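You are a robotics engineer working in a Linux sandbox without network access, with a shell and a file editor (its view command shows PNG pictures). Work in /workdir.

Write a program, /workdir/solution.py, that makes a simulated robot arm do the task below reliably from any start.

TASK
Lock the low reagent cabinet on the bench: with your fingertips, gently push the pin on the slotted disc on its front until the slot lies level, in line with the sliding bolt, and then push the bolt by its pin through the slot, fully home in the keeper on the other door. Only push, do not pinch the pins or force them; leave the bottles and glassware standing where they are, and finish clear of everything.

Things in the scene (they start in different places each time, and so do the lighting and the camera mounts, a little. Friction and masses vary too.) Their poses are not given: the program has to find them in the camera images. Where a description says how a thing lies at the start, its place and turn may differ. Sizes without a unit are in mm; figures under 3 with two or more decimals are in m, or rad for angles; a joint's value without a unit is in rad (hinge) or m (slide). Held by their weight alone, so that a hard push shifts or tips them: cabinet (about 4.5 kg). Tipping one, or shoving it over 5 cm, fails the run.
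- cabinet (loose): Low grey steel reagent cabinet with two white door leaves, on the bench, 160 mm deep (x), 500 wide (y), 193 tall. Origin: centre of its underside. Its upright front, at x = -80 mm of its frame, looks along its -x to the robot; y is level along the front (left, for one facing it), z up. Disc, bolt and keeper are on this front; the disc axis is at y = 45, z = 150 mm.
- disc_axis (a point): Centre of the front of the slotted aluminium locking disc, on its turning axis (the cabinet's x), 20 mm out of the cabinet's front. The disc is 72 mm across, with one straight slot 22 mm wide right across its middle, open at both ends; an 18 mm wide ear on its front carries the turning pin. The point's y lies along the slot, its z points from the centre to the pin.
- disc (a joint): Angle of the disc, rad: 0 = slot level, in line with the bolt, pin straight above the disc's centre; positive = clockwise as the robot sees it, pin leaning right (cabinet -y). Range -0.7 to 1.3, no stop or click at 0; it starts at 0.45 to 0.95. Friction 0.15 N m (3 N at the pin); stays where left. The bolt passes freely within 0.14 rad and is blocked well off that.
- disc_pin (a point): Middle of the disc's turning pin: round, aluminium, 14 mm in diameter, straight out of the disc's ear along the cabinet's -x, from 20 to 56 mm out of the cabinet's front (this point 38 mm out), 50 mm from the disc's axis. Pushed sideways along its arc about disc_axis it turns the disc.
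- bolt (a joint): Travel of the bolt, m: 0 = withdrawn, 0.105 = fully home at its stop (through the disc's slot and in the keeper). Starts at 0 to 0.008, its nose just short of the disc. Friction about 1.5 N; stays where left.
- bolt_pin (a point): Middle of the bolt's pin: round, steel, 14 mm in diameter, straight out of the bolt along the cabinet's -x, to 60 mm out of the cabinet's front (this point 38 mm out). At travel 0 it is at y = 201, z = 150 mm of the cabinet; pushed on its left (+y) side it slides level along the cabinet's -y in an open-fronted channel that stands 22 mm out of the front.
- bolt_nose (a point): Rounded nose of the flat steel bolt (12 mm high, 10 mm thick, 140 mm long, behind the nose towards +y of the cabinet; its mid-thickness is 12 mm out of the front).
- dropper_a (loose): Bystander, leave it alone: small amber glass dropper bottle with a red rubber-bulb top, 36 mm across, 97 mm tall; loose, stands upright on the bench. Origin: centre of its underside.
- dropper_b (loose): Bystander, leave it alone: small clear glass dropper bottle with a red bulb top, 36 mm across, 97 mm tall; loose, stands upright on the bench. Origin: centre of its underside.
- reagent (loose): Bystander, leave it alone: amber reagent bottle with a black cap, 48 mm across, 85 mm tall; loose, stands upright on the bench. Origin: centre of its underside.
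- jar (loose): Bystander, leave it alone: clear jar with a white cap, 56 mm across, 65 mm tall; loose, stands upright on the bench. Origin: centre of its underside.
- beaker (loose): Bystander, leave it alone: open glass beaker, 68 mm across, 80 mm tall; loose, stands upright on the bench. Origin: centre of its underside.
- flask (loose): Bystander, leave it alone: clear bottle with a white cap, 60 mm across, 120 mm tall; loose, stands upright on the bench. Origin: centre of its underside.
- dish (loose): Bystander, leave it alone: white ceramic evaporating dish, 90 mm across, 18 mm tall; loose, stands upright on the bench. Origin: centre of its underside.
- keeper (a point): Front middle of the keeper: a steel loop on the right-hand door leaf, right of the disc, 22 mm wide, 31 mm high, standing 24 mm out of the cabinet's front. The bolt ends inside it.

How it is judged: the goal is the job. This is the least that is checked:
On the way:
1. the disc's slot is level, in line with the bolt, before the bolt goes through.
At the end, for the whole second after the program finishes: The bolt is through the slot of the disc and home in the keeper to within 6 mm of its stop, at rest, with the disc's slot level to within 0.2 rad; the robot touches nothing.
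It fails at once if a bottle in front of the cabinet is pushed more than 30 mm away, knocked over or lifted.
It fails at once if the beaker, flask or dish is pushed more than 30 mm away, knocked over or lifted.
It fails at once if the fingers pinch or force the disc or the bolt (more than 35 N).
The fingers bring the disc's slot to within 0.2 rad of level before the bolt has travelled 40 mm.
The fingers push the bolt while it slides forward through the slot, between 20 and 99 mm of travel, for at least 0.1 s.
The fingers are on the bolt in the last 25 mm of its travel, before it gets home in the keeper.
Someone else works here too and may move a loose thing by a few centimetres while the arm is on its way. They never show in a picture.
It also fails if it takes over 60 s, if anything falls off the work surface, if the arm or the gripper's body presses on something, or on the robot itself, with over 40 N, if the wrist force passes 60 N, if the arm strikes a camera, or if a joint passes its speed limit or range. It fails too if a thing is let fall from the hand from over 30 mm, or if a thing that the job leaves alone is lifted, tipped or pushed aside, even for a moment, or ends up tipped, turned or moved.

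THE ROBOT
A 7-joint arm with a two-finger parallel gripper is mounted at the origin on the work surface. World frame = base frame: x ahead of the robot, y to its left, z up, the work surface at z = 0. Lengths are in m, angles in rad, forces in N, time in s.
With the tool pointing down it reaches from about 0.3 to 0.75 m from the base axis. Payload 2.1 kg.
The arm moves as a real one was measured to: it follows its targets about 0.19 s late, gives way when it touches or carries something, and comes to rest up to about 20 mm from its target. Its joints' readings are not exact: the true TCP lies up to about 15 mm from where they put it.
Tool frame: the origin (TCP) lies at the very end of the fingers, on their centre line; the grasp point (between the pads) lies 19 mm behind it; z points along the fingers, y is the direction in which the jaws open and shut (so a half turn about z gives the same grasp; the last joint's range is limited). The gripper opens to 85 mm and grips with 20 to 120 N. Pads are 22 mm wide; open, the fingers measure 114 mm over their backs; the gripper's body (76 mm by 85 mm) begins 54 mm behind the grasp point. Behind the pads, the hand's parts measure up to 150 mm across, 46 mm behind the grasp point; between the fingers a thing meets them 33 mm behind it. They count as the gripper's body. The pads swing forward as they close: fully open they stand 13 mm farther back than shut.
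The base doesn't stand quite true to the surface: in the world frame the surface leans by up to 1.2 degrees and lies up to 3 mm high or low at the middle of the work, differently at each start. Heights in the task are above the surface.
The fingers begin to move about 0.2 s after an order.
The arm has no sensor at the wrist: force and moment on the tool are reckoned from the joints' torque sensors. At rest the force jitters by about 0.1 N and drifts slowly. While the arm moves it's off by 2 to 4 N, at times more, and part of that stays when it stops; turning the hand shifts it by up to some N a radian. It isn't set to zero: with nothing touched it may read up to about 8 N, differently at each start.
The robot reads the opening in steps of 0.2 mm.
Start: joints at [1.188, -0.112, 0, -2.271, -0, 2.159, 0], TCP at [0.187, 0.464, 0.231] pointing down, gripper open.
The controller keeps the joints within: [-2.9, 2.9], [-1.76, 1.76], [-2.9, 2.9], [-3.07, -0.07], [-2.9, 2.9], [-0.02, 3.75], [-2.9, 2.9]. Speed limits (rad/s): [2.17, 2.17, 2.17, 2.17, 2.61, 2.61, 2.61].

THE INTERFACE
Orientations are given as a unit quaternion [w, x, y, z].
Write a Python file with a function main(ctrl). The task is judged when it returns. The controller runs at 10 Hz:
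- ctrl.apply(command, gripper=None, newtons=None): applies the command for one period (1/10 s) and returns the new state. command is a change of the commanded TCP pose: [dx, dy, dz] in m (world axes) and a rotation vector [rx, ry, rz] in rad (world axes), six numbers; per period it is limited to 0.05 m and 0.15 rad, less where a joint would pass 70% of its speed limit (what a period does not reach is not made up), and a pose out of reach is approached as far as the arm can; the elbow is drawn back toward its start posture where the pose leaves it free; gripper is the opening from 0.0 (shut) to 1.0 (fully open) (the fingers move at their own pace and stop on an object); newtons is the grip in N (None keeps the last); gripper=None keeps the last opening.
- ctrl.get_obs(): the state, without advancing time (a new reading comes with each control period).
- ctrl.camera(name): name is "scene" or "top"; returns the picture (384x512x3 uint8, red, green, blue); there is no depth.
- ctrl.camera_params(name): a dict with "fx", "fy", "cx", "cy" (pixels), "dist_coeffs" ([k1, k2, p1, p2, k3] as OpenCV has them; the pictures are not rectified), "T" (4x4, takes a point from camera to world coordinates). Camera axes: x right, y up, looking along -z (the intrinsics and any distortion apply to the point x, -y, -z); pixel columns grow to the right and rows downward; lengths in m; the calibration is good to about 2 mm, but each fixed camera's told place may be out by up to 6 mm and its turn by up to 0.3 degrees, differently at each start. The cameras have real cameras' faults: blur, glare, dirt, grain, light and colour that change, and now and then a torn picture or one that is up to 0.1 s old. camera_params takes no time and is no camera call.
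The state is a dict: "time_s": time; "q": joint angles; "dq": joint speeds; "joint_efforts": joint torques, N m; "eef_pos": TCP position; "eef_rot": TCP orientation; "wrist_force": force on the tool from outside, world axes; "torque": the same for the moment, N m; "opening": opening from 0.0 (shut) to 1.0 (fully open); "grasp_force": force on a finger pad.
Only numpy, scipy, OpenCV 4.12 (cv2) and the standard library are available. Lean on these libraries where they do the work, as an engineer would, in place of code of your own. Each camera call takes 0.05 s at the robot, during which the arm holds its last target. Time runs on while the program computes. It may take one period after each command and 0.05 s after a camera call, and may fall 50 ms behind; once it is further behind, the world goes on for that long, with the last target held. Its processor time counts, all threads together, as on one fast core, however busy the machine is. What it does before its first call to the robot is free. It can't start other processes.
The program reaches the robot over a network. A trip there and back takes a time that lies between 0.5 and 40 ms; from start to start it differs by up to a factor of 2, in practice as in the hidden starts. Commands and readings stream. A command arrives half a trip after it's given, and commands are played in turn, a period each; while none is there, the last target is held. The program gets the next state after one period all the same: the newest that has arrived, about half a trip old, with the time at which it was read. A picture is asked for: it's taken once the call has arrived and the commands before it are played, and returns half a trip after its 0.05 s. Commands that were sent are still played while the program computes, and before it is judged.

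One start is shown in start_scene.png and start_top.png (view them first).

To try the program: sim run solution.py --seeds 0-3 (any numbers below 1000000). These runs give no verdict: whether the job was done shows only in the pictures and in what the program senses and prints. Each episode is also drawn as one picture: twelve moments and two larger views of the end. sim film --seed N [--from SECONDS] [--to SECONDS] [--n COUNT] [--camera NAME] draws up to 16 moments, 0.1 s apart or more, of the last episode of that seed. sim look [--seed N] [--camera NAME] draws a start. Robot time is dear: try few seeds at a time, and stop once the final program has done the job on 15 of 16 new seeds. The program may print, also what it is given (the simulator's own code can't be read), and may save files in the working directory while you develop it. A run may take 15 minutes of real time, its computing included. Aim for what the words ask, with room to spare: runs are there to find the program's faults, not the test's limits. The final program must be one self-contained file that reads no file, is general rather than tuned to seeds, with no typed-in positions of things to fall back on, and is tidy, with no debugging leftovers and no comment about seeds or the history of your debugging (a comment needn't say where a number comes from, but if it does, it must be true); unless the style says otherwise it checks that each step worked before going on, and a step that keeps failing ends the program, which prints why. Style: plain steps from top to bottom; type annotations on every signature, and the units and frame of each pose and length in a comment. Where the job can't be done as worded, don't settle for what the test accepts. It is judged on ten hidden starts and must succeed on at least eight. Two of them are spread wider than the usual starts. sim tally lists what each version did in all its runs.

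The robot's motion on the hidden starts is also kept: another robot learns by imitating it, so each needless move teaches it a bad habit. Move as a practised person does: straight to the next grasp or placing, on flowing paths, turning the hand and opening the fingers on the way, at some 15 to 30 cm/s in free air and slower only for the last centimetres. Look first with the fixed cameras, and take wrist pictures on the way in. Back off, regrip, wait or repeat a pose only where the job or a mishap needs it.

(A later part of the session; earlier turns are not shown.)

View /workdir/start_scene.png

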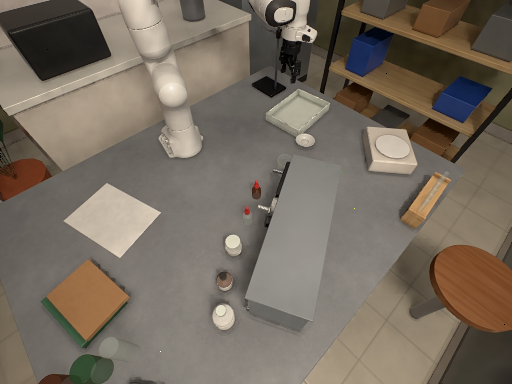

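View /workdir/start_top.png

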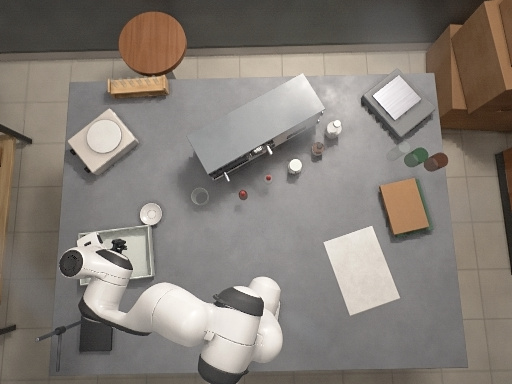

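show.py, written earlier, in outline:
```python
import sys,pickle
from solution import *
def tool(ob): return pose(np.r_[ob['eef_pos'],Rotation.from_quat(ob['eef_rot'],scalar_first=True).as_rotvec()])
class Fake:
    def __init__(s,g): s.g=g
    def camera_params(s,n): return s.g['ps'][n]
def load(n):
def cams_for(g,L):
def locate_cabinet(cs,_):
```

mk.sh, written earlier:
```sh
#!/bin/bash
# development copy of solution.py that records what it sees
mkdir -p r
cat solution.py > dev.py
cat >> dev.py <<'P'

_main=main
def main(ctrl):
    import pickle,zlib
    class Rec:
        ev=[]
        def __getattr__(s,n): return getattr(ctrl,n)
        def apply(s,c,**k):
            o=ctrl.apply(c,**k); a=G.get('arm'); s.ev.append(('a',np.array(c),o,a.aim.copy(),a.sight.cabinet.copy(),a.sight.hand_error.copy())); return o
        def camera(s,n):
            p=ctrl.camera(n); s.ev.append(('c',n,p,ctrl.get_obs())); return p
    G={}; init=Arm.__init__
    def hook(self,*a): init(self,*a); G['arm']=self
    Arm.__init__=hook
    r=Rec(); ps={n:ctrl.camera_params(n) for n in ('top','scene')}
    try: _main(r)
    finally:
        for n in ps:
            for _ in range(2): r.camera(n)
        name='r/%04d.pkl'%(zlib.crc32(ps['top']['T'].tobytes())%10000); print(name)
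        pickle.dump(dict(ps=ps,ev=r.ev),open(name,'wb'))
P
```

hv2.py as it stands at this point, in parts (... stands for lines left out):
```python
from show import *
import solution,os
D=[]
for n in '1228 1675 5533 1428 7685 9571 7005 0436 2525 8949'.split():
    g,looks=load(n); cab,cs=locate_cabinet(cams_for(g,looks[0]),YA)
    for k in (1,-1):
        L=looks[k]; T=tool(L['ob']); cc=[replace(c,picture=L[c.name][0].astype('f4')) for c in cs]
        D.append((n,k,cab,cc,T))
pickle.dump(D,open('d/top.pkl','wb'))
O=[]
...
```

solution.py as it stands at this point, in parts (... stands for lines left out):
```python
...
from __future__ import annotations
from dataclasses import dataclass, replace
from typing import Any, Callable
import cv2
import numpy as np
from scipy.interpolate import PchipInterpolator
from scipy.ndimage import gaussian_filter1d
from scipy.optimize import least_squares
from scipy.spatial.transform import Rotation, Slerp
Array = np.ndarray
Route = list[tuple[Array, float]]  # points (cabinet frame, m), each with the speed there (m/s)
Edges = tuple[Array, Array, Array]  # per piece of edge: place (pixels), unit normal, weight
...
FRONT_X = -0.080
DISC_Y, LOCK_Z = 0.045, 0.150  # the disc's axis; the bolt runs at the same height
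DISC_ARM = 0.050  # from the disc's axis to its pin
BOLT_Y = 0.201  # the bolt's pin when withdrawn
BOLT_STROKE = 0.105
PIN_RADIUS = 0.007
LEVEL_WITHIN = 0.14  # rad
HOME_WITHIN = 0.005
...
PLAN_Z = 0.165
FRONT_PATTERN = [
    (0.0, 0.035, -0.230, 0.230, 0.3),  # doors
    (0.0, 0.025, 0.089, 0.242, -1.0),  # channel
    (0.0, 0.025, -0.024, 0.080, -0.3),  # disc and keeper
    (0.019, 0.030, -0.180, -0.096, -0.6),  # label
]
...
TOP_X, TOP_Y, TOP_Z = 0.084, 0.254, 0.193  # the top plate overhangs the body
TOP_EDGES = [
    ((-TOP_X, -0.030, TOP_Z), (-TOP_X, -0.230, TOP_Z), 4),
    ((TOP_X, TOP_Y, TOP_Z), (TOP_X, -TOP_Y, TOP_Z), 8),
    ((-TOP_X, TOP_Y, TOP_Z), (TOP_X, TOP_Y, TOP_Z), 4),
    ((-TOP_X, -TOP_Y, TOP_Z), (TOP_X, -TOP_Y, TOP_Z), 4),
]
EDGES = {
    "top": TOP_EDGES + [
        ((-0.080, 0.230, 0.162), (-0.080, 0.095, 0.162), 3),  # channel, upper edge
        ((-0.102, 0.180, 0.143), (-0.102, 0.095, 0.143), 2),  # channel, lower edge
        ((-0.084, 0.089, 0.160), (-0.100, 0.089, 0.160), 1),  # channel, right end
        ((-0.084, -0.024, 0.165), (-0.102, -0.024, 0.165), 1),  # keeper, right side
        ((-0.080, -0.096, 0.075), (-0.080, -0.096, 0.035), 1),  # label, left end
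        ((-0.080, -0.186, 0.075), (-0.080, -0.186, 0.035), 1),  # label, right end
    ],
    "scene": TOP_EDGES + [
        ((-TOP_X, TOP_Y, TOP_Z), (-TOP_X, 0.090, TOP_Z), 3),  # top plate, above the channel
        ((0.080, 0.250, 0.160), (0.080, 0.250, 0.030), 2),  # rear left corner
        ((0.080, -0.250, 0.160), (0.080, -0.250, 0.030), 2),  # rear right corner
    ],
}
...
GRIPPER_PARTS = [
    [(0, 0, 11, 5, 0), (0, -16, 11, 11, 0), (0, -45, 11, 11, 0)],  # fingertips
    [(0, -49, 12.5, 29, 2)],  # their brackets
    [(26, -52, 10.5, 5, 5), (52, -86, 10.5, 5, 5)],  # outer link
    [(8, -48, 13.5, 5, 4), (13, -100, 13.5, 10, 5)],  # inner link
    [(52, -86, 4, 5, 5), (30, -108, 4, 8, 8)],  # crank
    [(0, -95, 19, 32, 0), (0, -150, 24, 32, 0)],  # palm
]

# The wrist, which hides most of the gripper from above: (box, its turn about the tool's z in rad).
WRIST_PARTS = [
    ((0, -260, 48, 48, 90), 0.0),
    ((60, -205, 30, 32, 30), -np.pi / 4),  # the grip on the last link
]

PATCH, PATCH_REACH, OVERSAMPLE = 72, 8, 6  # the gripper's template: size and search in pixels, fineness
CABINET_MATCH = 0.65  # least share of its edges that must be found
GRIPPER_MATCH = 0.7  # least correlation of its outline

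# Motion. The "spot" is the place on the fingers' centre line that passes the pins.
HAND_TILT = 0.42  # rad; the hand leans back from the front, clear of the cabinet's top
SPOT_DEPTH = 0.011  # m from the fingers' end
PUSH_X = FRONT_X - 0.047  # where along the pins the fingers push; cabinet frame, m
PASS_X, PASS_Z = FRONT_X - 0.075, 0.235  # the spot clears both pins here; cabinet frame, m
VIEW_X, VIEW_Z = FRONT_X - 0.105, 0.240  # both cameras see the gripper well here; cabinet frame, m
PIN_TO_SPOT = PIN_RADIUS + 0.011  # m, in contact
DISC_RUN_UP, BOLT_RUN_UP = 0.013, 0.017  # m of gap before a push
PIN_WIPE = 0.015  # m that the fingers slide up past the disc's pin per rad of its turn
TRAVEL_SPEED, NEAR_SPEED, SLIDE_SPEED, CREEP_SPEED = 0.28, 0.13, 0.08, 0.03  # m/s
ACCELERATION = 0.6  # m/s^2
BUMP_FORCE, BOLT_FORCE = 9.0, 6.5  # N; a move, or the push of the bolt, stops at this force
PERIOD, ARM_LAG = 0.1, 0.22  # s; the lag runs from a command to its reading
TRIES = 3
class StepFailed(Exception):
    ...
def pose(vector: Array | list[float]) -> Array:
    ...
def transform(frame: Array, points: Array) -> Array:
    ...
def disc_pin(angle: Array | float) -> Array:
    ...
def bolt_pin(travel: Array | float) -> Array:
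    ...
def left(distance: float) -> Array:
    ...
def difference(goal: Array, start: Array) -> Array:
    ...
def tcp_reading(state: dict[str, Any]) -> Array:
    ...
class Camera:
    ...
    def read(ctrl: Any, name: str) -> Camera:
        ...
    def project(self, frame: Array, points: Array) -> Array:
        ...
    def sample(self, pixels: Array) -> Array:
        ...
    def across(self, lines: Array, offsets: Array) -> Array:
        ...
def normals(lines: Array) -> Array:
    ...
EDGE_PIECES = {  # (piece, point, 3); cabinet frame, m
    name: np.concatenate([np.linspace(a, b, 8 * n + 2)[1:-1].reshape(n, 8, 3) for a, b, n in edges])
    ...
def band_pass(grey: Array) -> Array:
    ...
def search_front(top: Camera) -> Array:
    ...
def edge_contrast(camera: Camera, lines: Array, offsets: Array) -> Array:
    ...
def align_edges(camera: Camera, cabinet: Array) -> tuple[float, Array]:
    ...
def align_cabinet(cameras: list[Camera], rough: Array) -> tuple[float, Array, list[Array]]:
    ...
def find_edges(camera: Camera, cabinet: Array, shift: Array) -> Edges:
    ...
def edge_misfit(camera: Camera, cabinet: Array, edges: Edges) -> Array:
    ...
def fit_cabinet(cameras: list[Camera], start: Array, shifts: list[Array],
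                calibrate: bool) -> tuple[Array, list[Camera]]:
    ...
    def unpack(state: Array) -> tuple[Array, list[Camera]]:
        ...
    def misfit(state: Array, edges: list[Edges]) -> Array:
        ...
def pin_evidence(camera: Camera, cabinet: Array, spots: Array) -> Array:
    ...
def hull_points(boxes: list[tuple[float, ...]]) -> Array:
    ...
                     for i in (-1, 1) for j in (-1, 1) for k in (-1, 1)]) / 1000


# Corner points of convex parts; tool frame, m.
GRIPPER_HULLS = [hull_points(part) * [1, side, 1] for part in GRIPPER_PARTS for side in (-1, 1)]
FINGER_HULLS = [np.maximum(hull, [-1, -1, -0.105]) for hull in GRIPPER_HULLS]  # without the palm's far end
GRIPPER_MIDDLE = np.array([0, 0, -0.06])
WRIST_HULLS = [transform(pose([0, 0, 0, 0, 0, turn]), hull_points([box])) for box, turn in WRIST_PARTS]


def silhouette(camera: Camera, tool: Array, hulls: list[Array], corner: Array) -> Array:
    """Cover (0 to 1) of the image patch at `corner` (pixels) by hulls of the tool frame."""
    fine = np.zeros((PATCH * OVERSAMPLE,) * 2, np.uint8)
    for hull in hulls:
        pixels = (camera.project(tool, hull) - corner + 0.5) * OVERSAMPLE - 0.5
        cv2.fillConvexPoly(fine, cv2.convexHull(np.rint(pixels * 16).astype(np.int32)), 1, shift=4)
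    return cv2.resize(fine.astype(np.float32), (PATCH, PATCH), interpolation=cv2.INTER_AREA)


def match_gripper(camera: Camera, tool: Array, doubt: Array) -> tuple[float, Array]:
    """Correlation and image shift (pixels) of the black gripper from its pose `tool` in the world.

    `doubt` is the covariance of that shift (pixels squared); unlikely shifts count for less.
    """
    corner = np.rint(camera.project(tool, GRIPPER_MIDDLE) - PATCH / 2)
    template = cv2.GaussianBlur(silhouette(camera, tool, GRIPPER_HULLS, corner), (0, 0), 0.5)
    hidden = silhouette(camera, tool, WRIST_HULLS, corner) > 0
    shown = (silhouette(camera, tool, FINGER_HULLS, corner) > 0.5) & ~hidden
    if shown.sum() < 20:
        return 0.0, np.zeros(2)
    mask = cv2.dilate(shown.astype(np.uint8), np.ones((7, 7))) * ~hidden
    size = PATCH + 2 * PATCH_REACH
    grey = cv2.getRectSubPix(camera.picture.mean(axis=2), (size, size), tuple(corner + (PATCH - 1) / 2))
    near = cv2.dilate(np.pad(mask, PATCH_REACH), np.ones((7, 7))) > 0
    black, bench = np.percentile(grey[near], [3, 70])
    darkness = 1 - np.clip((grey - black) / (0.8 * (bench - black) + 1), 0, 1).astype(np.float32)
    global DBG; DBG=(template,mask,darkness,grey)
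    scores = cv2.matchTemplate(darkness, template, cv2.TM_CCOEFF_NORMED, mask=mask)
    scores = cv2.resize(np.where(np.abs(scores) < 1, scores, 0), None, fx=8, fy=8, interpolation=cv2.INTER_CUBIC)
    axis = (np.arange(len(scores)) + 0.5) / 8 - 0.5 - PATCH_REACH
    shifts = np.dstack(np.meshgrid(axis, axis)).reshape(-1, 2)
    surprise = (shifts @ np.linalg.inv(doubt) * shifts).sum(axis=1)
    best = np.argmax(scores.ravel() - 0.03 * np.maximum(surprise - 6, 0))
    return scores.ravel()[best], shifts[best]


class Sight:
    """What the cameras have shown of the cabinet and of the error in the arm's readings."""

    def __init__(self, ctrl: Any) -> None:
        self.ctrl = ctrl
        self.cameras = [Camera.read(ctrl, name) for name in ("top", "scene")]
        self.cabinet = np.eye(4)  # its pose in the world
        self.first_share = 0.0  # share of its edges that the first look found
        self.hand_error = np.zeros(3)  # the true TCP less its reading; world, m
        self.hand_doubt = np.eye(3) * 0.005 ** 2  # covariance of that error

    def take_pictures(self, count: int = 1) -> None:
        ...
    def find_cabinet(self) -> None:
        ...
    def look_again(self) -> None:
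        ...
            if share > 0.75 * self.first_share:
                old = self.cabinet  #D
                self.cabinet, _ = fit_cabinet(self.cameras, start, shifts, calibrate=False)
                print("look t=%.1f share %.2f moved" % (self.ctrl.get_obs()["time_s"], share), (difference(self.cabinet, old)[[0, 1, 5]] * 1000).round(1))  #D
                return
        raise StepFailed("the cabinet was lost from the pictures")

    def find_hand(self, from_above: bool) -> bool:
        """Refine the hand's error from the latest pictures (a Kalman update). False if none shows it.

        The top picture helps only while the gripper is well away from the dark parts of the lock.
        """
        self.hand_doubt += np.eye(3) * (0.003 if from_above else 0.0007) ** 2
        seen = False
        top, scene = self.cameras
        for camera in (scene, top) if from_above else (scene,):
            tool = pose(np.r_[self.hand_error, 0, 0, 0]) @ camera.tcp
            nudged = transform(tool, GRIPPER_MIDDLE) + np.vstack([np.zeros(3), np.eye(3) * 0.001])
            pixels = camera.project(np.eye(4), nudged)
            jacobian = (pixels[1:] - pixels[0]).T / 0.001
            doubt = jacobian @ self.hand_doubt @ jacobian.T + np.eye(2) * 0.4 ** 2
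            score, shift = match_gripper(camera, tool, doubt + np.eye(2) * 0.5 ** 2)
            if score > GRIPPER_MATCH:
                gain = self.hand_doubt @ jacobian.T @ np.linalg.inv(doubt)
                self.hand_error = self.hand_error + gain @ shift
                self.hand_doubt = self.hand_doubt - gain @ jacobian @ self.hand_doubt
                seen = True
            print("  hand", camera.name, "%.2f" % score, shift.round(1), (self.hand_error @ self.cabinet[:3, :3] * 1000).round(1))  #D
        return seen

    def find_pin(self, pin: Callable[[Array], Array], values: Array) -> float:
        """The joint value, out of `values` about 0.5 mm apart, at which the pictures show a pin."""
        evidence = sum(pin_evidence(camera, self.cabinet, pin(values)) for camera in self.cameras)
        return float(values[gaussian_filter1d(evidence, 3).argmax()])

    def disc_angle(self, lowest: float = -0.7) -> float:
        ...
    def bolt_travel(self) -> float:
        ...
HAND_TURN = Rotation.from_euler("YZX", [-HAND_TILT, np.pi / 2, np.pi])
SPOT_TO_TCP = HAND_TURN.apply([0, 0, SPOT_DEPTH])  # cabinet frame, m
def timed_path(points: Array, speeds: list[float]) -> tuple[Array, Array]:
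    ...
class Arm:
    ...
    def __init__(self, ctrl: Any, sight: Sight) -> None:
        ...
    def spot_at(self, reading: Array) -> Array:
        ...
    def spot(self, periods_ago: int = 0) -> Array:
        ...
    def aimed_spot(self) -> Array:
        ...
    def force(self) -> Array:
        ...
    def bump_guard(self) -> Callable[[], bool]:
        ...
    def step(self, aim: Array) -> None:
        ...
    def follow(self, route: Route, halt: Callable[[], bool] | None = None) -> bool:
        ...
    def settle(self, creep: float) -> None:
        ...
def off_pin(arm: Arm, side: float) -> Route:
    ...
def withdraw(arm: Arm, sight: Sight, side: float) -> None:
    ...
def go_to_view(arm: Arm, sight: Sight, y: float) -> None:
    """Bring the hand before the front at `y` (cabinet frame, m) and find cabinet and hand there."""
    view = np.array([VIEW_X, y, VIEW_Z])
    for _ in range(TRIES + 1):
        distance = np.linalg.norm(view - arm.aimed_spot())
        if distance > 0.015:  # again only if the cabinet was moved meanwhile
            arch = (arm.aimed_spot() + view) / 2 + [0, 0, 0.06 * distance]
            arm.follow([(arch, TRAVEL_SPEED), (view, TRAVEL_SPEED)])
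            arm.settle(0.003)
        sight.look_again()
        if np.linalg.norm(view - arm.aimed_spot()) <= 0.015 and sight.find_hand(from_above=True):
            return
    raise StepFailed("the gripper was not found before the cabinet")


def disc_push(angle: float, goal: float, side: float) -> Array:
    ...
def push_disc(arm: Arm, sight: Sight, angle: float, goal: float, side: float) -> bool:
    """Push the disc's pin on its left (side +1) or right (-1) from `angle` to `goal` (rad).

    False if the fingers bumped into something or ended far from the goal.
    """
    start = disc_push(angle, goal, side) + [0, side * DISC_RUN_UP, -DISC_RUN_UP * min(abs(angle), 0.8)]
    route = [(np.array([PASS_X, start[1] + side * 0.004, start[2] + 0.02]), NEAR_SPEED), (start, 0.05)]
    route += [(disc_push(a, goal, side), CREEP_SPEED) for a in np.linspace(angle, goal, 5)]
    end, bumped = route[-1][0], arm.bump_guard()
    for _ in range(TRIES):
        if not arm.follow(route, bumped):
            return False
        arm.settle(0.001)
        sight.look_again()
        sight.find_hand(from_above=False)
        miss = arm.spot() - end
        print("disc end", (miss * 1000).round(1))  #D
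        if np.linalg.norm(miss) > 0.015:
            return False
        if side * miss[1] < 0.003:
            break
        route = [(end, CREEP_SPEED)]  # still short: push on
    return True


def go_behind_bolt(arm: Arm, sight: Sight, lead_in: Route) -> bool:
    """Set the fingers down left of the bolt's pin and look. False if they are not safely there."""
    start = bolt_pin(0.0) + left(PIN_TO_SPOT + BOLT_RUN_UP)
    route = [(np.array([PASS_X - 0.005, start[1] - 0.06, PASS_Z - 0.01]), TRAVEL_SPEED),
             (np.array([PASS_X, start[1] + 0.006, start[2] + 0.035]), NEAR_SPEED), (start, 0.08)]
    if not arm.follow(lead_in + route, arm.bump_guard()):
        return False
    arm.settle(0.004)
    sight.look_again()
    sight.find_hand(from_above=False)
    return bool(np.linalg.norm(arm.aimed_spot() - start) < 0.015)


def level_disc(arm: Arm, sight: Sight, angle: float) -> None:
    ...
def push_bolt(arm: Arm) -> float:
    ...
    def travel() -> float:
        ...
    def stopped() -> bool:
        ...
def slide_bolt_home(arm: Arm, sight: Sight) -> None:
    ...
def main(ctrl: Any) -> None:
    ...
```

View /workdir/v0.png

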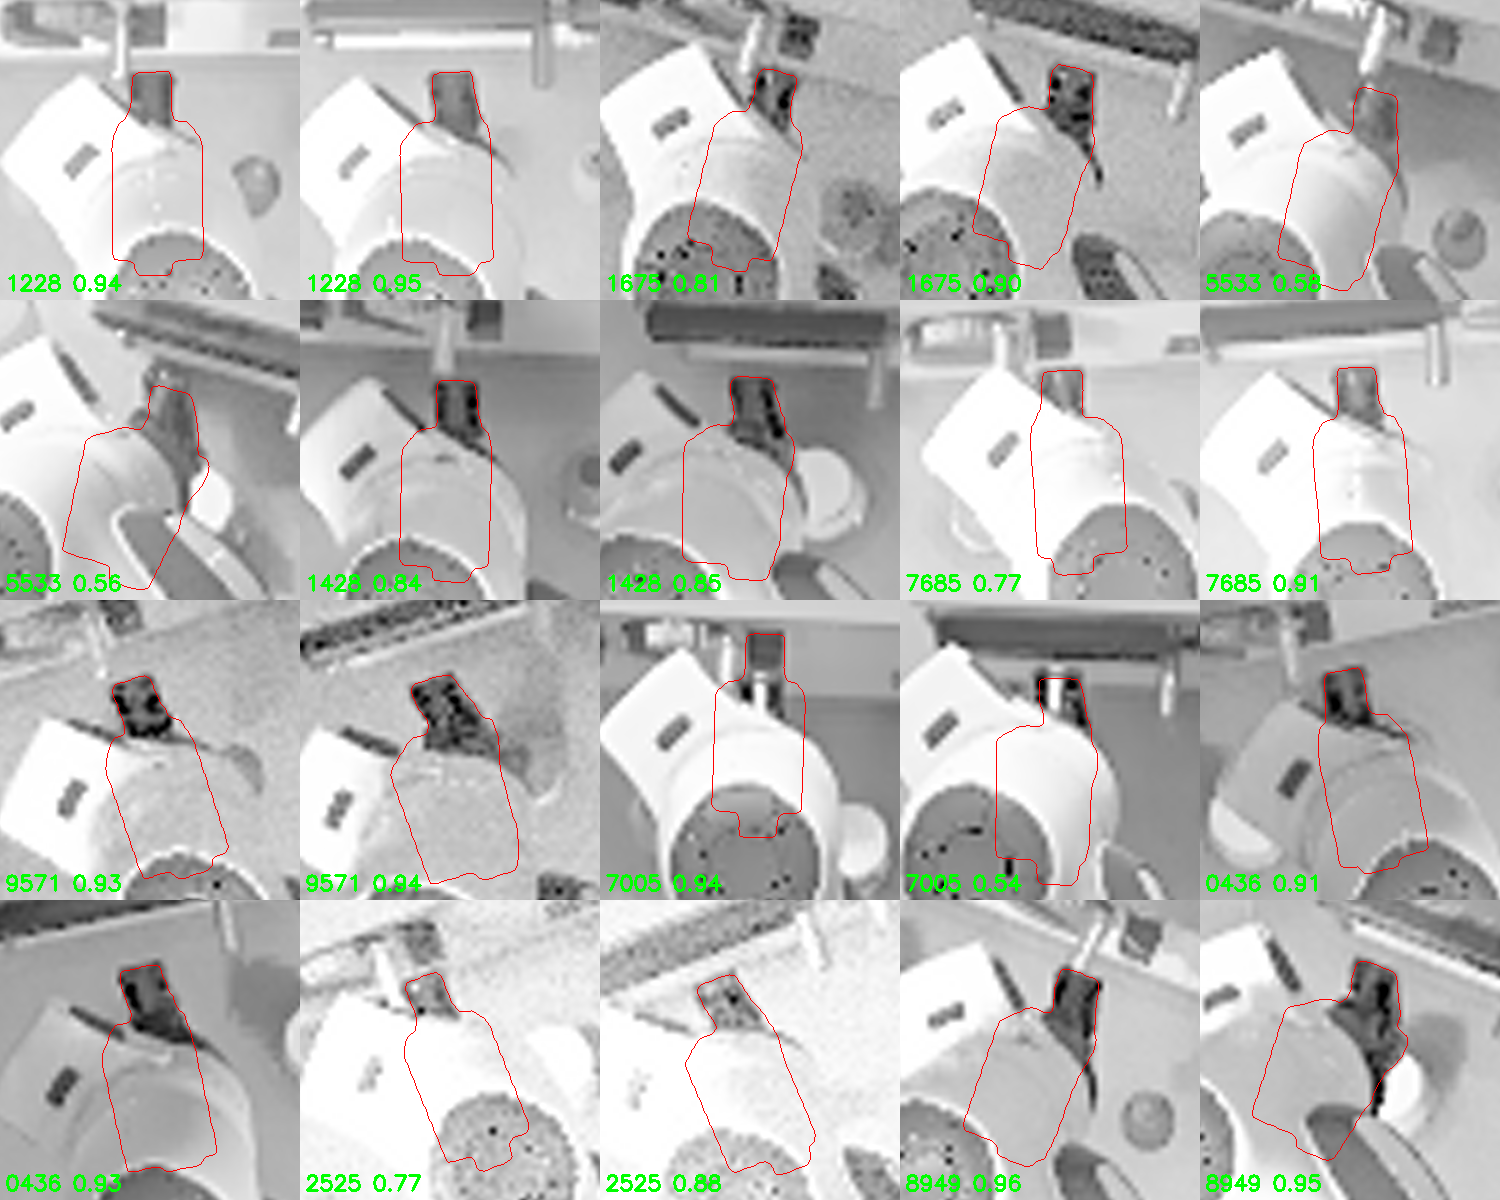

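```bash
cd /workdir; cat > cap.py <<'E'
from show import *
D=pickle.load(open('d/top.pkl','rb'))
an=np.linspace(0,2*np.pi,48,endpoint=False)
def cap(c,T,z,R):
    ring=lambda r:c.project(T,np.c_[r*np.cos(an),r*np.sin(an),an*0+z])
    sh=np.mgrid[-8:8.1:.25,-8:8.1:.25].reshape(2,-1).T
    st=(c.sample(ring(R+.0025)+sh[:,None])-c.sample(ring(R-.0025)+sh[:,None])).mean(2)
    sc=np.tanh(st/30).mean(1); return sc.max(),sh[sc.argmax()]
def jac(c,T,P):
    px=c.project(np.eye(4),transform(T,P)+np.vstack([np.zeros(3),np.eye(3)*.001])); return (px[1:]-px[0]).T
for R in (.033,.035,.037,.039): print(R,np.mean([cap(cc[0],T,-.36,R)[0] for n,k,cab,cc,T in D]).round(3)*100)
for z,R in ((-.35,.037),(-.36,.037)):
  print(z);E=[]
  for n,k,cab,cc,T in D:
    s1,a=match_gripper(cc[1],T,np.eye(2)*4); s0,b=match_gripper(cc[0],T,np.eye(2)*1.5); s2,c=cap(cc[0],T,z,R)
    J1=jac(cc[1],T,[0,0,-.06]);f=lambda J,x:np.linalg.lstsq(np.vstack([J1,J]),np.r_[a,x],rcond=None)[0]@cab[:3,:3]
    w,cp=f(jac(cc[0],T,[0,0,-.06]),b),f(jac(cc[0],T,[0,0,z]),c); so=np.linalg.pinv(J1)@a@cab[:3,:3]
    print(n,k,'%.2f %.2f'%(s0,s2),w,cp,cp-w,so-w)
    if s0>.7 and n!='7005':E.append(np.r_[cp-w,so-w])
  print(np.mean(E,0),np.std(E,0))
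E
python3 cap.py
```

```text
0.033 92.2
0.035 91.9
0.037 53.600002
0.039 48.100002
-0.35
1228 1 0.94 0.56 [-2.6  8.1 -1.8] [-2.8  7.4 -1.7] [-0.2 -0.7  0.1] [ 2.6 -3.5  4.2]
1228 -1 0.95 0.48 [-2.6  5.3 -2.3] [-4.1  9.2 -5.4] [-1.6  3.9 -3.1] [ 2.2 -4.2  3.6]
1675 1 0.81 0.62 [-3.3  5.3 -2.3] [-5.7  7.7 -5.4] [-2.4  2.4 -3.1] [ 2.9 -1.2  3.5]
1675 -1 0.90 0.50 [-2.5  4.  -1.3] [-1.2 -0.3  0.8] [ 1.3 -4.4  2.1] [ 2.  -2.4  2.5]
5533 1 0.53 0.55 [-8.4  2.9 -8.9] [-5.1  3.8 -5.9] [3.3 0.9 3. ] [ 7.3 -5.   8.6]
5533 -1 0.52 0.54 [-3.1  0.6 -4. ] [-5.5  4.5 -7.1] [-2.4  3.9 -3.1] [ 1.2 -4.4  2.3]
1428 1 0.84 0.46 [-6.3  4.8 -4.8] [-8.   7.6 -7.7] [-1.6  2.8 -2.9] [ 3.8 -5.7  6. ]
1428 -1 0.85 0.65 [-5.4  3.8 -4.9] [-5.2  4.5 -5.1] [ 0.2  0.7 -0.2] [ 1.9 -6.8  4.4]
7685 1 0.77 0.67 [-2.1  3.8 -2.1] [-0.9  3.8 -0.9] [ 1.2 -0.1  1.2] [ 1.7 -2.1  3.2]
7685 -1 0.91 0.65 [-1.7  1.7 -0.7] [-1.4  1.7 -0.6] [ 0.3 -0.   0.1] [-0.  -2.4  1.3]
9571 1 0.93 0.49 [-2.3  3.2 -1.4] [-2.7 -0.4  0.9] [-0.4 -3.6  2.3] [-0.  -3.4  2.3]
9571 -1 0.94 0.42 [-3.4  1.7 -4. ] [-3.6  5.2 -6.3] [-0.2  3.4 -2.3] [-0.7 -4.5  2.3]
7005 1 0.77 0.61 [ 7.9 -3.6  5. ] [-2.8  2.  -8.9] [-10.7   5.6 -13.9] [-7.2  0.9 -7.5]
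7005 -1 0.54 0.66 [ -5.4   4.9 -15.3] [ -2.4   3.5 -12.3] [ 2.9 -1.4  3. ] [ 5.9 -9.8  9.7]
0436 1 0.91 0.54 [ 1.1  4.7 -1.6] [ 2.1  3.9 -0.5] [ 0.9 -0.9  1. ] [ 0.4 -2.8  2.1]
0436 -1 0.93 0.70 [ 1.3  1.3 -5.1] [ 1.7 -1.5 -3.4] [ 0.3 -2.8  1.7] [ 0.3 -3.2  1.9]
2525 1 0.77 0.68 [-2.   9.3 -1.8] [-1.2  7.7 -0. ] [ 0.8 -1.6  1.7] [ 1.3 -5.9  5.4]
2525 -1 0.88 0.68 [-1.2  5.8 -0.8] [ 0.3  6.1 -0.4] [1.5 0.3 0.5] [-0.1 -4.6  2.8]
8949 1 0.96 0.45 [-2.2  5.3 -2.6] [-2.7  7.7 -3.5] [-0.5  2.3 -0.9] [ 2.5 -3.3  3.3]
8949 -1 0.95 0.42 [-1.5  5.2 -3.5] [-3.1  8.3 -5.6] [-1.7  3.1 -2.1] [ 2.3 -4.5  3.2]
[-0.1  0.3 -0.2  1.4 -3.8  3.3] [1.1 2.5 1.9 1.3 1.5 1.2]
-0.36
1228 1 0.94 0.50 [-2.6  8.1 -1.8] [-0.9  7.7 -0.1] [ 1.7 -0.4  1.7] [ 2.6 -3.5  4.2]
1228 -1 0.95 0.50 [-2.6  5.3 -2.3] [-1.4  7.3 -2.4] [ 1.2  2.  -0.1] [ 2.2 -4.2  3.6]
1675 1 0.81 0.62 [-3.3  5.3 -2.3] [-3.1  7.  -2.4] [ 0.1  1.7 -0.1] [ 2.9 -1.2  3.5]
1675 -1 0.90 0.51 [-2.5  4.  -1.3] [ 1.2 -2.4  3.7] [ 3.7 -6.4  5. ] [ 2.  -2.4  2.5]
5533 1 0.53 0.53 [-8.4  2.9 -8.9] [-2.9  3.1 -3.4] [5.6 0.2 5.5] [ 7.3 -5.   8.6]
5533 -1 0.52 0.52 [-3.1  0.6 -4. ] [-4.5  4.2 -6.1] [-1.4  3.6 -2.1] [ 1.2 -4.4  2.3]
1428 1 0.84 0.47 [-6.3  4.8 -4.8] [-6.8  6.7 -6.2] [-0.5  1.9 -1.4] [ 3.8 -5.7  6. ]
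1428 -1 0.85 0.59 [-5.4  3.8 -4.9] [-3.4  2.1 -2.7] [ 2.  -1.7  2.2] [ 1.9 -6.8  4.4]
7685 1 0.77 0.61 [-2.1  3.8 -2.1] [0.8 4.4 0.2] [2.9 0.6 2.3] [ 1.7 -2.1  3.2]
7685 -1 0.91 0.59 [-1.7  1.7 -0.7] [0.9 1.3 1.5] [ 2.5 -0.5  2.2] [-0.  -2.4  1.3]
9571 1 0.93 0.47 [-2.3  3.2 -1.4] [-1.1  5.5 -2.6] [ 1.2  2.3 -1.2] [-0.  -3.4  2.3]
9571 -1 0.94 0.43 [-3.4  1.7 -4. ] [-2.3  3.6 -4.8] [ 1.   1.8 -0.8] [-0.7 -4.5  2.3]
7005 1 0.77 0.51 [ 7.9 -3.6  5. ] [-2.2 -1.6 -5.9] [-10.1   2.  -10.9] [-7.2  0.9 -7.5]
7005 -1 0.54 0.60 [ -5.4   4.9 -15.3] [ -1.4   2.  -10.8] [ 3.9 -2.9  4.5] [ 5.9 -9.8  9.7]
0436 1 0.91 0.55 [ 1.1  4.7 -1.6] [4.4 3.6 1.1] [ 3.2 -1.1  2.7] [ 0.4 -2.8  2.1]
0436 -1 0.93 0.59 [ 1.3  1.3 -5.1] [ 5.9 -1.  -1.6] [ 4.5 -2.3  3.5] [ 0.3 -3.2  1.9]
2525 1 0.77 0.62 [-2.   9.3 -1.8] [0.3 8.2 0.5] [ 2.3 -1.2  2.2] [ 1.3 -5.9  5.4]
2525 -1 0.88 0.64 [-1.2  5.8 -0.8] [1.3 4.4 1.2] [ 2.6 -1.4  2.1] [-0.1 -4.6  2.8]
8949 1 0.96 0.45 [-2.2  5.3 -2.6] [0.6 5.8 0.3] [2.8 0.5 3. ] [ 2.5 -3.3  3.3]
8949 -1 0.95 0.41 [-1.5  5.2 -3.5] [ 0.2  4.7 -1.7] [ 1.6 -0.5  1.8] [ 2.3 -4.5  3.2]
[ 2.1 -0.3  1.6  1.4 -3.8  3.3] [1.2 2.1 1.7 1.3 1.5 1.2]
```

```bash
cd /workdir; sed -i 's/((-.35,.037),(-.36,.037))/((-.345,.034),(-.352,.034))/; s/(.033,.035,.037,.039)/(.034,)/' cap.py; python3 cap.py | cut -c1-80
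```

```text
0.034 97.1
-0.345
1228 1 0.94 0.95 [-2.6  8.1 -1.8] [-3.2  7.1 -1.9] [-0.6 -1.  -0.1] [ 2.6 -3.5  
1228 -1 0.95 0.94 [-2.6  5.3 -2.3] [-2.9  5.5 -2.7] [-0.4  0.2 -0.4] [ 2.2 -4.2 
1675 1 0.81 0.99 [-3.3  5.3 -2.3] [-3.3  5.2 -2.3] [-0.  -0.2  0. ] [ 2.9 -1.2  
1675 -1 0.90 0.99 [-2.5  4.  -1.3] [-2.6  3.7 -1.4] [-0.1 -0.3 -0.1] [ 2.  -2.4 
5533 1 0.53 0.98 [-8.4  2.9 -8.9] [-5.7  2.9 -6.2] [2.8 0.1 2.7] [ 7.3 -5.   8.6
5533 -1 0.52 0.97 [-3.1  0.6 -4. ] [-5.9  3.5 -7.3] [-2.9  2.9 -3.3] [ 1.2 -4.4 
1428 1 0.84 0.97 [-6.3  4.8 -4.8] [-7.3  4.4 -5.5] [-0.9 -0.3 -0.7] [ 3.8 -5.7  
1428 -1 0.85 0.99 [-5.4  3.8 -4.9] [-6.6  5.1 -6.4] [-1.2  1.3 -1.5] [ 1.9 -6.8 
7685 1 0.77 0.98 [-2.1  3.8 -2.1] [-1.1  2.2 -0. ] [ 0.9 -1.6  2.1] [ 1.7 -2.1  
7685 -1 0.91 0.96 [-1.7  1.7 -0.7] [-1.8  1.4 -0.7] [-0.1 -0.3  0. ] [-0.  -2.4 
9571 1 0.93 0.93 [-2.3  3.2 -1.4] [-3.3  2.4 -1.5] [-1.  -0.8 -0.1] [-0.  -3.4  
9571 -1 0.94 0.96 [-3.4  1.7 -4. ] [-3.6  1.2 -4. ] [-0.3 -0.5  0.1] [-0.7 -4.5 
7005 1 0.77 0.98 [ 7.9 -3.6  5. ] [-3.3  2.7 -9.8] [-11.3   6.3 -14.8] [-7.2  0.
7005 -1 0.54 1.00 [ -5.4   4.9 -15.3] [ -3.3   3.8 -13.1] [ 2.1 -1.   2.1] [ 5.9
0436 1 0.91 0.87 [ 1.1  4.7 -1.6] [0.3 1.5 0.1] [-0.9 -3.2  1.6] [ 0.4 -2.8  2.1
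0436 -1 0.93 0.84 [ 1.3  1.3 -5.1] [ 0.3  1.  -5.6] [-1.1 -0.3 -0.5] [ 0.3 -3.2 
2525 1 0.77 0.98 [-2.   9.3 -1.8] [-1.   6.4  1.1] [ 1.  -3.   2.9] [ 1.3 -5.9  
2525 -1 0.88 0.95 [-1.2  5.8 -0.8] [-0.5  4.8  0.1] [ 0.8 -1.   0.9] [-0.1 -4.6 
8949 1 0.96 0.99 [-2.2  5.3 -2.6] [-2.2  4.5 -2.4] [ 0.1 -0.8  0.3] [ 2.5 -3.3  
8949 -1 0.95 0.98 [-1.5  5.2 -3.5] [-2.6  5.6 -4.6] [-1.1  0.5 -1.1] [ 2.3 -4.5 
[-0.3 -0.7  0.2  1.4 -3.8  3.3] [0.7 1.1 1.1 1.3 1.5 1.2]
-0.352
1228 1 0.94 0.97 [-2.6  8.1 -1.8] [-1.7  6.7 -0.3] [ 1.  -1.4  1.5] [ 2.6 -3.5  
1228 -1 0.95 0.96 [-2.6  5.3 -2.3] [-1.3  4.4 -1. ] [ 1.2 -0.9  1.3] [ 2.2 -4.2 
1675 1 0.81 0.99 [-3.3  5.3 -2.3] [-2.   4.8 -0.8] [ 1.3 -0.5  1.5] [ 2.9 -1.2  
1675 -1 0.90 0.99 [-2.5  4.  -1.3] [-1.1  2.7  0.4] [ 1.3 -1.3  1.7] [ 2.  -2.4 
5533 1 0.53 0.99 [-8.4  2.9 -8.9] [-4.2  1.8 -4.4] [ 4.3 -1.1  4.5] [ 7.3 -5.   
5533 -1 0.52 0.96 [-3.1  0.6 -4. ] [-4.2  1.5 -5.2] [-1.1  0.9 -1.2] [ 1.2 -4.4 
1428 1 0.84 0.98 [-6.3  4.8 -4.8] [-5.6  3.4 -3.6] [ 0.7 -1.4  1.2] [ 3.8 -5.7  
1428 -1 0.85 0.99 [-5.4  3.8 -4.9] [-4.8  2.7 -4. ] [ 0.6 -1.1  0.9] [ 1.9 -6.8 
7685 1 0.77 0.99 [-2.1  3.8 -2.1] [0.2 2.2 1.3] [ 2.3 -1.6  3.4] [ 1.7 -2.1  3.2
7685 -1 0.91 0.98 [-1.7  1.7 -0.7] [-0.4  0.8  0.8] [ 1.3 -0.9  1.5] [-0.  -2.4 
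9571 1 0.93 0.94 [-2.3  3.2 -1.4] [-1.6  1.2  0.4] [ 0.7 -2.   1.7] [-0.  -3.4  
9571 -1 0.94 0.98 [-3.4  1.7 -4. ] [-2.  -0.7 -2.1] [ 1.4 -2.5  1.9] [-0.7 -4.5 
7005 1 0.77 0.99 [ 7.9 -3.6  5. ] [-2.5  2.3 -8.8] [-10.4   6.  -13.9] [-7.2  0.
7005 -1 0.54 1.00 [ -5.4   4.9 -15.3] [ -2.3   2.3 -11.5] [ 3.1 -2.6  3.7] [ 5.9
0436 1 0.91 0.88 [ 1.1  4.7 -1.6] [2.1 1.5 1.3] [ 1.  -3.2  2.8] [ 0.4 -2.8  2.1
0436 -1 0.93 0.86 [ 1.3  1.3 -5.1] [ 2.6 -0.9 -3.3] [ 1.3 -2.2  1.8] [ 0.3 -3.2 
2525 1 0.77 0.99 [-2.   9.3 -1.8] [-0.1  6.2  1.8] [ 1.9 -3.2  3.5] [ 1.3 -5.9  
2525 -1 0.88 0.96 [-1.2  5.8 -0.8] [0.6 3.1 1.7] [ 1.8 -2.7  2.5] [-0.1 -4.6  2.
8949 1 0.96 0.99 [-2.2  5.3 -2.6] [0.3 3.1 0.5] [ 2.5 -2.2  3.1] [ 2.5 -3.3  3.3
8949 -1 0.95 0.97 [-1.5  5.2 -3.5] [ 0.1  3.2 -1.4] [ 1.6 -2.   2.1] [ 2.3 -4.5 
[ 1.4 -1.8  2.   1.4 -3.8  3.3] [0.5 0.8 0.8 1.3 1.5 1.2]
```

```bash
cd /workdir; cp solution.py v2.py; python3 - <<'E'
s=open('solution.py').read()
a=s.index("# The wrist, which hides");b=s.index("PATCH, PATCH_REACH")
s=s[:a]+'''# The wrist hides the gripper from above, but shows its own round dark cap; tool frame, m.
CAP_CENTRE, CAP_RADIUS = np.array([0, 0, -0.343]), 0.034

'''+s[b:]
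s=s.replace("PATCH, PATCH_REACH, OVERSAMPLE = 72, 8, 6  # the gripper's template: size and search in pixels, fineness\n","PATCH, OVERSAMPLE = 72, 6  # the gripper's template: its size (pixels) and how finely it is drawn\nHAND_REACH = 9  # pixels; how far from its reading the hand is sought\n")
s=s.replace("GRIPPER_MATCH = 0.7  # least correlation of its outline","HAND_MATCH = 0.7  # least score, out of 1, of the gripper's or the cap's outline")
s=s.replace("WRIST_HULLS = [transform(pose([0, 0, 0, 0, 0, turn]), hull_points([box])) for box, turn in WRIST_PARTS]\n","")
a=s.index("def match_gripper(");b=s.index("class Sight:")
s=s[:a]+'''def gripper_scores(camera: Camera, tool: Array) -> Array:
    """Match of the black gripper, at its pose `tool` in the world, over a square of image shifts."""
    corner = np.rint(camera.project(tool, GRIPPER_MIDDLE) - PATCH / 2)
    template = cv2.GaussianBlur(silhouette(camera, tool, GRIPPER_HULLS, corner), (0, 0), 0.5)
    fingers = silhouette(camera, tool, FINGER_HULLS, corner) > 0.5
    mask = cv2.dilate(fingers.astype(np.uint8), np.ones((7, 7)))
    size = PATCH + 2 * HAND_REACH
    grey = cv2.getRectSubPix(camera.picture.mean(axis=2), (size, size), tuple(corner + (PATCH - 1) / 2))
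    near = cv2.dilate(np.pad(mask, HAND_REACH), np.ones((7, 7))) > 0
    black, bench = np.percentile(grey[near], [3, 70])
    darkness = 1 - np.clip((grey - black) / (0.8 * (bench - black) + 1), 0, 1).astype(np.float32)
    scores = cv2.matchTemplate(darkness, template, cv2.TM_CCOEFF_NORMED, mask=mask)
    return np.where(np.abs(scores) < 1, scores, 0)  # a blank patch has no correlation


def cap_scores(camera: Camera, tool: Array) -> Array:
    """Match of the wrist's dark cap in its white rim, at the pose `tool`, over a square of image shifts."""
    angles = np.linspace(0, 2 * np.pi, 48, endpoint=False)
    circle = np.c_[np.cos(angles), np.sin(angles), np.zeros_like(angles)]
    axis = np.linspace(-HAND_REACH, HAND_REACH, 4 * HAND_REACH + 1)
    shifts = np.dstack(np.meshgrid(axis, axis))[:, :, None]
    inside, outside = (camera.sample(camera.project(tool, CAP_CENTRE + radius * circle) + shifts).mean(axis=-1)
                       for radius in (CAP_RADIUS - 0.0025, CAP_RADIUS + 0.0025))
    return np.tanh((outside - inside) / (0.2 * np.median(outside))).mean(axis=-1)


def best_shift(scores: Array, doubt: Array) -> tuple[float, Array]:
    """The best score and its shift (pixels). Shifts unlikely under the covariance `doubt` count less."""
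    step = 2 * HAND_REACH / (len(scores) - 1)
    fine = cv2.resize(scores, None, fx=8 * step, fy=8 * step, interpolation=cv2.INTER_CUBIC)
    axis = (np.arange(len(fine)) - (len(fine) - 1) / 2) / 8
    shifts = np.dstack(np.meshgrid(axis, axis)).reshape(-1, 2)
    surprise = (shifts @ np.linalg.inv(doubt) * shifts).sum(axis=1)
    best = np.argmax(fine.ravel() - 0.02 * np.maximum(surprise - 6, 0))
    return fine.ravel()[best], shifts[best]


'''+s[b:]
a=s.index("    def find_hand(");b=s.index("    def find_pin(")
s=s[:a]+'''    def find_hand(self) -> bool:
        """Refine the hand's error from the latest pictures (a Kalman update). False if neither shows it."""
        self.hand_doubt += np.eye(3) * 0.002 ** 2
        top, scene = self.cameras
        seen = False
        for camera, scores, landmark in ((top, cap_scores, CAP_CENTRE), (scene, gripper_scores, GRIPPER_MIDDLE)):
            tool = pose(np.r_[self.hand_error, 0, 0, 0]) @ camera.tcp
            nudged = transform(tool, landmark) + np.vstack([np.zeros(3), np.eye(3) * 0.001])
            pixels = camera.project(np.eye(4), nudged)
            jacobian = (pixels[1:] - pixels[0]).T / 0.001
            doubt = jacobian @ self.hand_doubt @ jacobian.T + np.eye(2) * 0.4 ** 2
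            score, shift = best_shift(scores(camera, tool), doubt)
            if score > HAND_MATCH:
                gain = self.hand_doubt @ jacobian.T @ np.linalg.inv(doubt)
                self.hand_error = self.hand_error + gain @ shift
                self.hand_doubt = self.hand_doubt - gain @ jacobian @ self.hand_doubt
                seen = True
            print("  hand", camera.name, "%.2f" % score, shift.round(1), (self.hand_error @ self.cabinet[:3, :3] * 1000).round(1), end="\\n" * (camera is scene))  #D
        return seen

'''+s[b:]
s=s.replace("find_hand(from_above=True)","find_hand()").replace("find_hand(from_above=False)","find_hand()").replace("np.eye(3) * 0.005 ** 2","np.eye(3) * 0.006 ** 2")
s=s.replace("# both cameras see the gripper well here;","# clear of the cabinet even if it was moved;").replace("the gripper was not found before","the hand was not found before")
open('solution.py','w').write(s)
E
cat > replay.py <<'E'
from show import *
import time
for n in '1228 1675 5533 1428 7685 9571 7005 0436 2525 8949'.split():
    g,looks=load(n); S=Sight(Fake(g)); S.cabinet,S.cameras=locate_cabinet(cams_for(g,looks[0]),YA); print(n)
    for L in looks[1:5]:
        for c in S.cameras: c.picture=L[c.name][0].astype('f4'); c.tcp=tool(L['ob'])
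        t=time.process_time();S.find_hand()
print(time.process_time()-t)
E
OMP_NUM_THREADS=1 python3 replay.py
```

```text
1228
  hand top 0.94 [-2.8  1.6] [-3.9  7.4 -0.9]  hand scene 0.88 [-0.1  0.6] [-3.8  7.1 -2.7]
  hand top 0.97 [ 1.3 -0.4] [-2.9  4.2 -2.1]  hand scene 0.85 [ 0.2 -0.3] [-2.9  4.5 -1.4]
  hand top 1.02 [0.2 0.2] [-3.3  4.1 -1.6]  hand scene 0.88 [-0.7 -0.2] [-4.1  3.5 -1. ]
  hand top 0.95 [-0.7 -0.3] [-3.4  5.  -0.9]  hand scene 0.90 [-0.3  0.4] [-3.5  4.7 -2. ]
1675
  hand top 1.00 [-2.3  1.1] [-4.3  5.1 -0.6]  hand scene 0.83 [-0.1  0.6] [-4.   4.9 -2.4]
  hand top 1.03 [ 0.8 -0.4] [-2.6  3.4 -1.9]  hand scene 0.83 [-0.1 -0.3] [-2.9  3.4 -1.1]
  hand top 0.95 [ 0.1 -0.8] [-1.1  3.7 -0.4]  hand scene 0.87 [-1.2 -0.7] [-2.4  2.2  1.4]
  hand top 1.00 [-1.2  0.2] [-3.5  4.6  1.3]  hand scene 0.83 [-0.6  0.7] [-3.4  4.  -0.3]
5533
  hand top 1.00 [-1.8  1.9] [-6.3  3.1 -0.4]  hand scene 0.85 [-0.7  1.6] [-6.   2.7 -5.7]
  hand top 1.01 [-0.2 -0.6] [-4.9  3.4 -5.3]  hand scene 0.85 [-0.8  0.3] [-5.3  2.6 -6. ]
  hand top 0.74 [-0.1 -0.4] [-4.4  2.9 -5.6]  hand scene 0.85 [-1.2  0.3] [-5.1  1.9 -6.5]
  hand top 0.99 [-1.6 -0.2] [-5.8  5.2 -6.1]  hand scene 0.89 [-1.2  0.4] [-6.3  4.2 -7.1]
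1428
  hand top 1.00 [-1.8  3.1] [-8.3  4.4 -0.8]  hand scene 0.88 [0.2 1.3] [-7.6  4.6 -5.6]
  hand top 1.00 [ 0.8 -0.8] [-5.7  2.8 -4.9]  hand scene 0.88 [-0.3 -0.3] [-6.2  2.5 -4. ]
  hand top 1.04 [-0.2 -0.8] [-4.4  3.  -3.4]  hand scene 0.87 [-1.2  0.2] [-5.5  2.  -3.8]
  hand top 0.99 [-1.8  0.3] [-6.4  5.9 -3.7]  hand scene 0.89 [-0.9  0.8] [-6.9  5.3 -5.7]
7685
  hand top 0.98 [-0.7  0.7] [-1.6  1.9 -0.5]  hand scene 0.86 [ 0.2 -0.2] [-1.5  2.2  0.1]
  hand top 1.01 [0.3 0.1] [-1.7  1.5  0.1]  hand scene 0.86 [-0.2  0.1] [-1.9  1.3 -0. ]
  hand top 0.99 [0.3 0.3] [-2.6  0.7 -0.3]  hand scene 0.88 [-0.8 -0.2] [-3.5  0.1  0.2]
  hand top 0.96 [-0.7 -0.8] [-1.7  1.4  0.5]  hand scene 0.88 [-0.4  0.3] [-1.9  1.  -0.2]
9571
  hand top 0.93 [-0.4  1.9] [-4.4  2.6 -0.3]  hand scene 0.90 [0.2 0.4] [-4.1  2.7 -2. ]
  hand top 0.96 [ 0.1 -0.4] [-3.2  2.3 -1.7]  hand scene 0.89 [-0.3  0.4] [-3.4  2.1 -2.9]
  hand top 1.03 [ 0.7 -0.3] [-3.1  0.5 -3.2]  hand scene 0.85 [-0.8  0.1] [-4.   0.1 -3.4]
  hand top 0.95 [-1.3  0.3] [-3.8  2.9 -3.2]  hand scene 0.93 [-0.4  0.6] [-4.1  2.9 -4.7]
7005
  hand top 1.01 [-1.3  2.1] [-5.5  3.2 -1.2]  hand scene 0.89 [0.4 2.6] [-3.4  3.1 -9.5]
  hand top 1.00 [ 0.2 -0.4] [-2.5  2.7 -9.1]  hand scene 0.81 [-0.4  0.6] [ -2.6   2.2 -10.5]
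  hand top 1.01 [-0.2  0.2] [ -3.    2.6 -10.5]  hand scene 0.86 [-0.8  0.6] [ -3.5   2.1 -12. ]
  hand top 1.01 [-1.8 -0.3] [ -3.    6.1 -11.8]  hand scene 0.89 [-0.4  0.6] [ -3.2   5.8 -13.1]
0436
  hand top 0.90 [-0.2  0.4] [-1.   0.7 -0.1]  hand scene 0.86 [1.1 0.2] [ 0.1  1.5 -1. ]
  hand top 0.99 [ 1.3 -0.3] [ 0.2 -1.5 -0.6]  hand scene 0.88 [ 0.6 -0.2] [ 0.7 -1.  -0.2]
  hand top 1.01 [-0.3  0.8] [-1.   0.1 -0.4]  hand scene 0.87 [-0.4  0.8] [-1.1 -0.2 -2.7]
  hand top 0.87 [-0.4 -0.6] [ 0.3  0.5 -2.6]  hand scene 0.84 [0.2 0.4] [ 0.6  0.6 -3.8]
2525
  hand top 0.95 [-2.2  1.2] [-0.7  6.5 -0.2]  hand scene 0.85 [-0.4 -0.4] [-1.5  6.3  1.4]
  hand top 0.97 [ 0.2 -0.8] [-0.1  5.2  2. ]  hand scene 0.87 [-0.4  0.4] [-0.3  4.9  0.9]
  hand top 0.89 [ 0.8 -0.3] [-0.3  3.   0.7]  hand scene 0.89 [-0.6 -0.3] [-1.1  2.7  1.6]
  hand top 0.89 [-1.7  0.1] [0.1 6.1 1.8]  hand scene 0.89 [-0.8  0.3] [-0.7  5.7  1.1]
8949
  hand top 1.02 [-2.3  0.2] [-2.9  5.4  0.5]  hand scene 0.87 [-0.4  1.2] [-2.7  5.1 -3.5]
  hand top 1.03 [-0.2 -0.8] [-1.2  6.1 -2.8]  hand scene 0.89 [-0.9  0.2] [-1.6  5.  -3.1]
  hand top 0.96 [-0.1 -0.8] [ 0.   5.7 -2.3]  hand scene 0.88 [-1.3 -0.1] [-1.   4.3 -2.2]
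  hand top 1.02 [-1.2 -0.3] [-1.4  6.9 -1.8]  hand scene 0.87 [-0.9  0.4] [-1.8  6.  -2.8]
0.012176090000000084
```

```bash
cd /workdir; sed -i 's/side \* miss\[1\] < 0.003:/side * miss[1] < 0.0035:/' solution.py; ./mk.sh
cat dev.py > f1.py; cat >> f1.py <<'E'
_f=Sight.find_cabinet; _d=Sight.disc_angle; N={}
def disc(self,lowest=-.7):
    a=_d(self,lowest); N['n']=N.get('n',0)+1
    if N['n']==2: self.cabinet=self.cabinet@pose([.03,-.03,0,0,0,.12])
    return a
Sight.disc_angle=disc
_p=push_disc
def push_disc(arm,sight,angle,goal,side):
    N['p']=N.get('p',0)+1
    return _p(arm,sight,angle,-.36 if N['p']==1 else goal,side)
E
cat dev.py > f2.py; cat >> f2.py <<'E'
_d=Sight.disc_angle; N={}
def disc(self,lowest=-.7):
    a=_d(self,lowest); N['n']=N.get('n',0)+1
    return 0. if N['n']==3 else a
Sight.disc_angle=disc
_p=push_disc
def push_disc(arm,sight,angle,goal,side):
    N['p']=N.get('p',0)+1
    return _p(arm,sight,angle,.4 if N['p']==1 else goal,side)
E
sim run f1.py --seeds 11; sim run f2.py --seeds 1
```

```text
seed 11: ran (24.74 s, 0.55 s of it while the program computed)
  peaks (forces smoothed over 0.04 s; joint_speed as a share of its limit): {'wrist_N': 5.22, 'joint_speed': 0.35}
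  printed:
    first 0.9457898943592323
      cab [ 0.6237  0.1195 -0.003 ] [ 0.001 -0.004 -0.08 ]
    disc 0.66
    look t=3.3 share 0.87 moved [ -27.8   32.3 -118.5]
    look t=4.4 share 0.91 moved [ 0.2  0.1 -0.3]
      hand top 0.93 [-1.2  3.3] [-9.   1.9 -0.7]  hand scene 0.85 [-0.8  0.6] [-9.5  1.1 -2.5]
    look t=8.3 share 0.92 moved [ 0.  -0.1 -0.7]
      hand top 0.95 [0.2 0.1] [-9.6  0.7 -2.6]  hand scene 0.85 [-0.8 -0.1] [-10.3  -0.1  -2.3]
    disc end [-3.1 -3.3  3.2]
    look t=11.0 share 0.93 moved [-0.  -0.3 -0.4]
      hand top 0.94 [-0.6 -0.8] [-8.7  1.2 -1.4]  hand scene 0.85 [-1.2  0.2] [-9.7  0.3 -2.1]
    disc -0.34
    look t=12.5 share 0.94 moved [-0.1  0.1  1.4]
    retry disc -0.33
    look t=14.0 share 0.88 moved [ 0.2  0.3 -0.7]
      hand top 1.00 [-0.8 -0.3] [-9.3  2.1 -1.8]  hand scene 0.89 [-1.2  0.3] [-10.1   1.1  -2.5]
    look t=16.9 share 0.89 moved [-0.1 -0.1  0.2]
      hand top 0.91 [-0.2 -0.2] [-9.7  1.6 -2.4]  hand scene 0.88 [-0.8  0.3] [-10.2   0.8  -3.1]
    disc end [ 1.2 -1.   2.7]
    look t=19.4 share 0.91 moved [ 0.  -0.1 -0.8]
      hand top 0.91 [-0.4 -0.2] [-10.    1.8  -2.8]  hand scene 0.88 [-1.2  0.3] [-10.9   0.9  -3.7]
    disc 0.0
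    halt at [-0.1282  0.1156  0.1516]
    look t=23.2 share 0.93 moved [-0.  -0.   0.3]
    touch 0.1034 seen 0.1025 disc 0.02
    Locked: the bolt is home.
    r/1874.pkl
seed 11 drawn, picture: /workdir/pics/film_28_11.png
1 run
seed 1: ran (24.67 s, 0.28 s of it while the program computed)
  peaks (forces smoothed over 0.04 s; joint_speed as a share of its limit): {'wrist_N': 7.61, 'joint_speed': 0.36}
  printed:
    first 0.9635356220587248
      cab [ 0.6344 -0.0683 -0.0025] [ 0.     0.014 -0.026]
    disc 0.72
    look t=3.6 share 0.97 moved [ 0.2  0.1 -0.9]
      hand top 0.93 [-2.3  1.2] [-3.   6.1 -0.7]  hand scene 0.88 [0.3 0.3] [-2.6  6.3 -1.9]
    look t=6.4 share 0.98 moved [-0.  -0.  -0.1]
      hand top 0.95 [ 0.3 -0.3] [-2.   5.6 -1.6]  hand scene 0.85 [-0.3  0.1] [-2.2  5.3 -1.6]
    disc end [ 4.7 -0.9  4.5]
    look t=9.2 share 0.97 moved [-0.  -0.2  0.2]
      hand top 1.00 [0.2 0.7] [-3.7  4.9 -2.2]  hand scene 0.89 [-0.8 -0.1] [-4.5  4.2 -1.9]
    disc 0.0
    halt at [-0.124   0.201   0.1481]
    look t=12.0 share 0.88 moved [  0.9 -13.8  67.1]
    touch 0.0180 seen 0.0090 disc 0.36
    look t=13.7 share 0.97 moved [-0.   0.1 -0.3]
      hand top 0.90 [-0.3 -0.9] [-2.2  5.  -1.7]  hand scene 0.87 [ 0.1 -0.4] [-2.3  5.2 -0.7]
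    look t=16.5 share 0.97 moved [ 0.   0.2 -0.6]
      hand top 0.97 [-0.1  0.1] [-2.4  5.4 -0.7]  hand scene 0.86 [-0.1  0.3] [-2.3  5.2 -1.4]
    disc end [ 2.8 -0.9  2.8]
    look t=19.2 share 0.94 moved [ 0.  -0.2 -0.1]
      hand top 1.01 [0.2 0.6] [-3.6  4.9 -1.8]  hand scene 0.89 [-0.7 -0.3] [-4.4  4.3 -0.9]
    disc -0.06
    halt at [-0.1281  0.1102  0.1511]
    look t=23.1 share 0.97 moved [-0.1 -0.1  1.2]
    touch 0.1088 seen 0.1055 disc -0.04
    Locked: the bolt is home.
    r/1228.pkl
seed 1 drawn, picture: /workdir/pics/film_29_1.png
1 run
```

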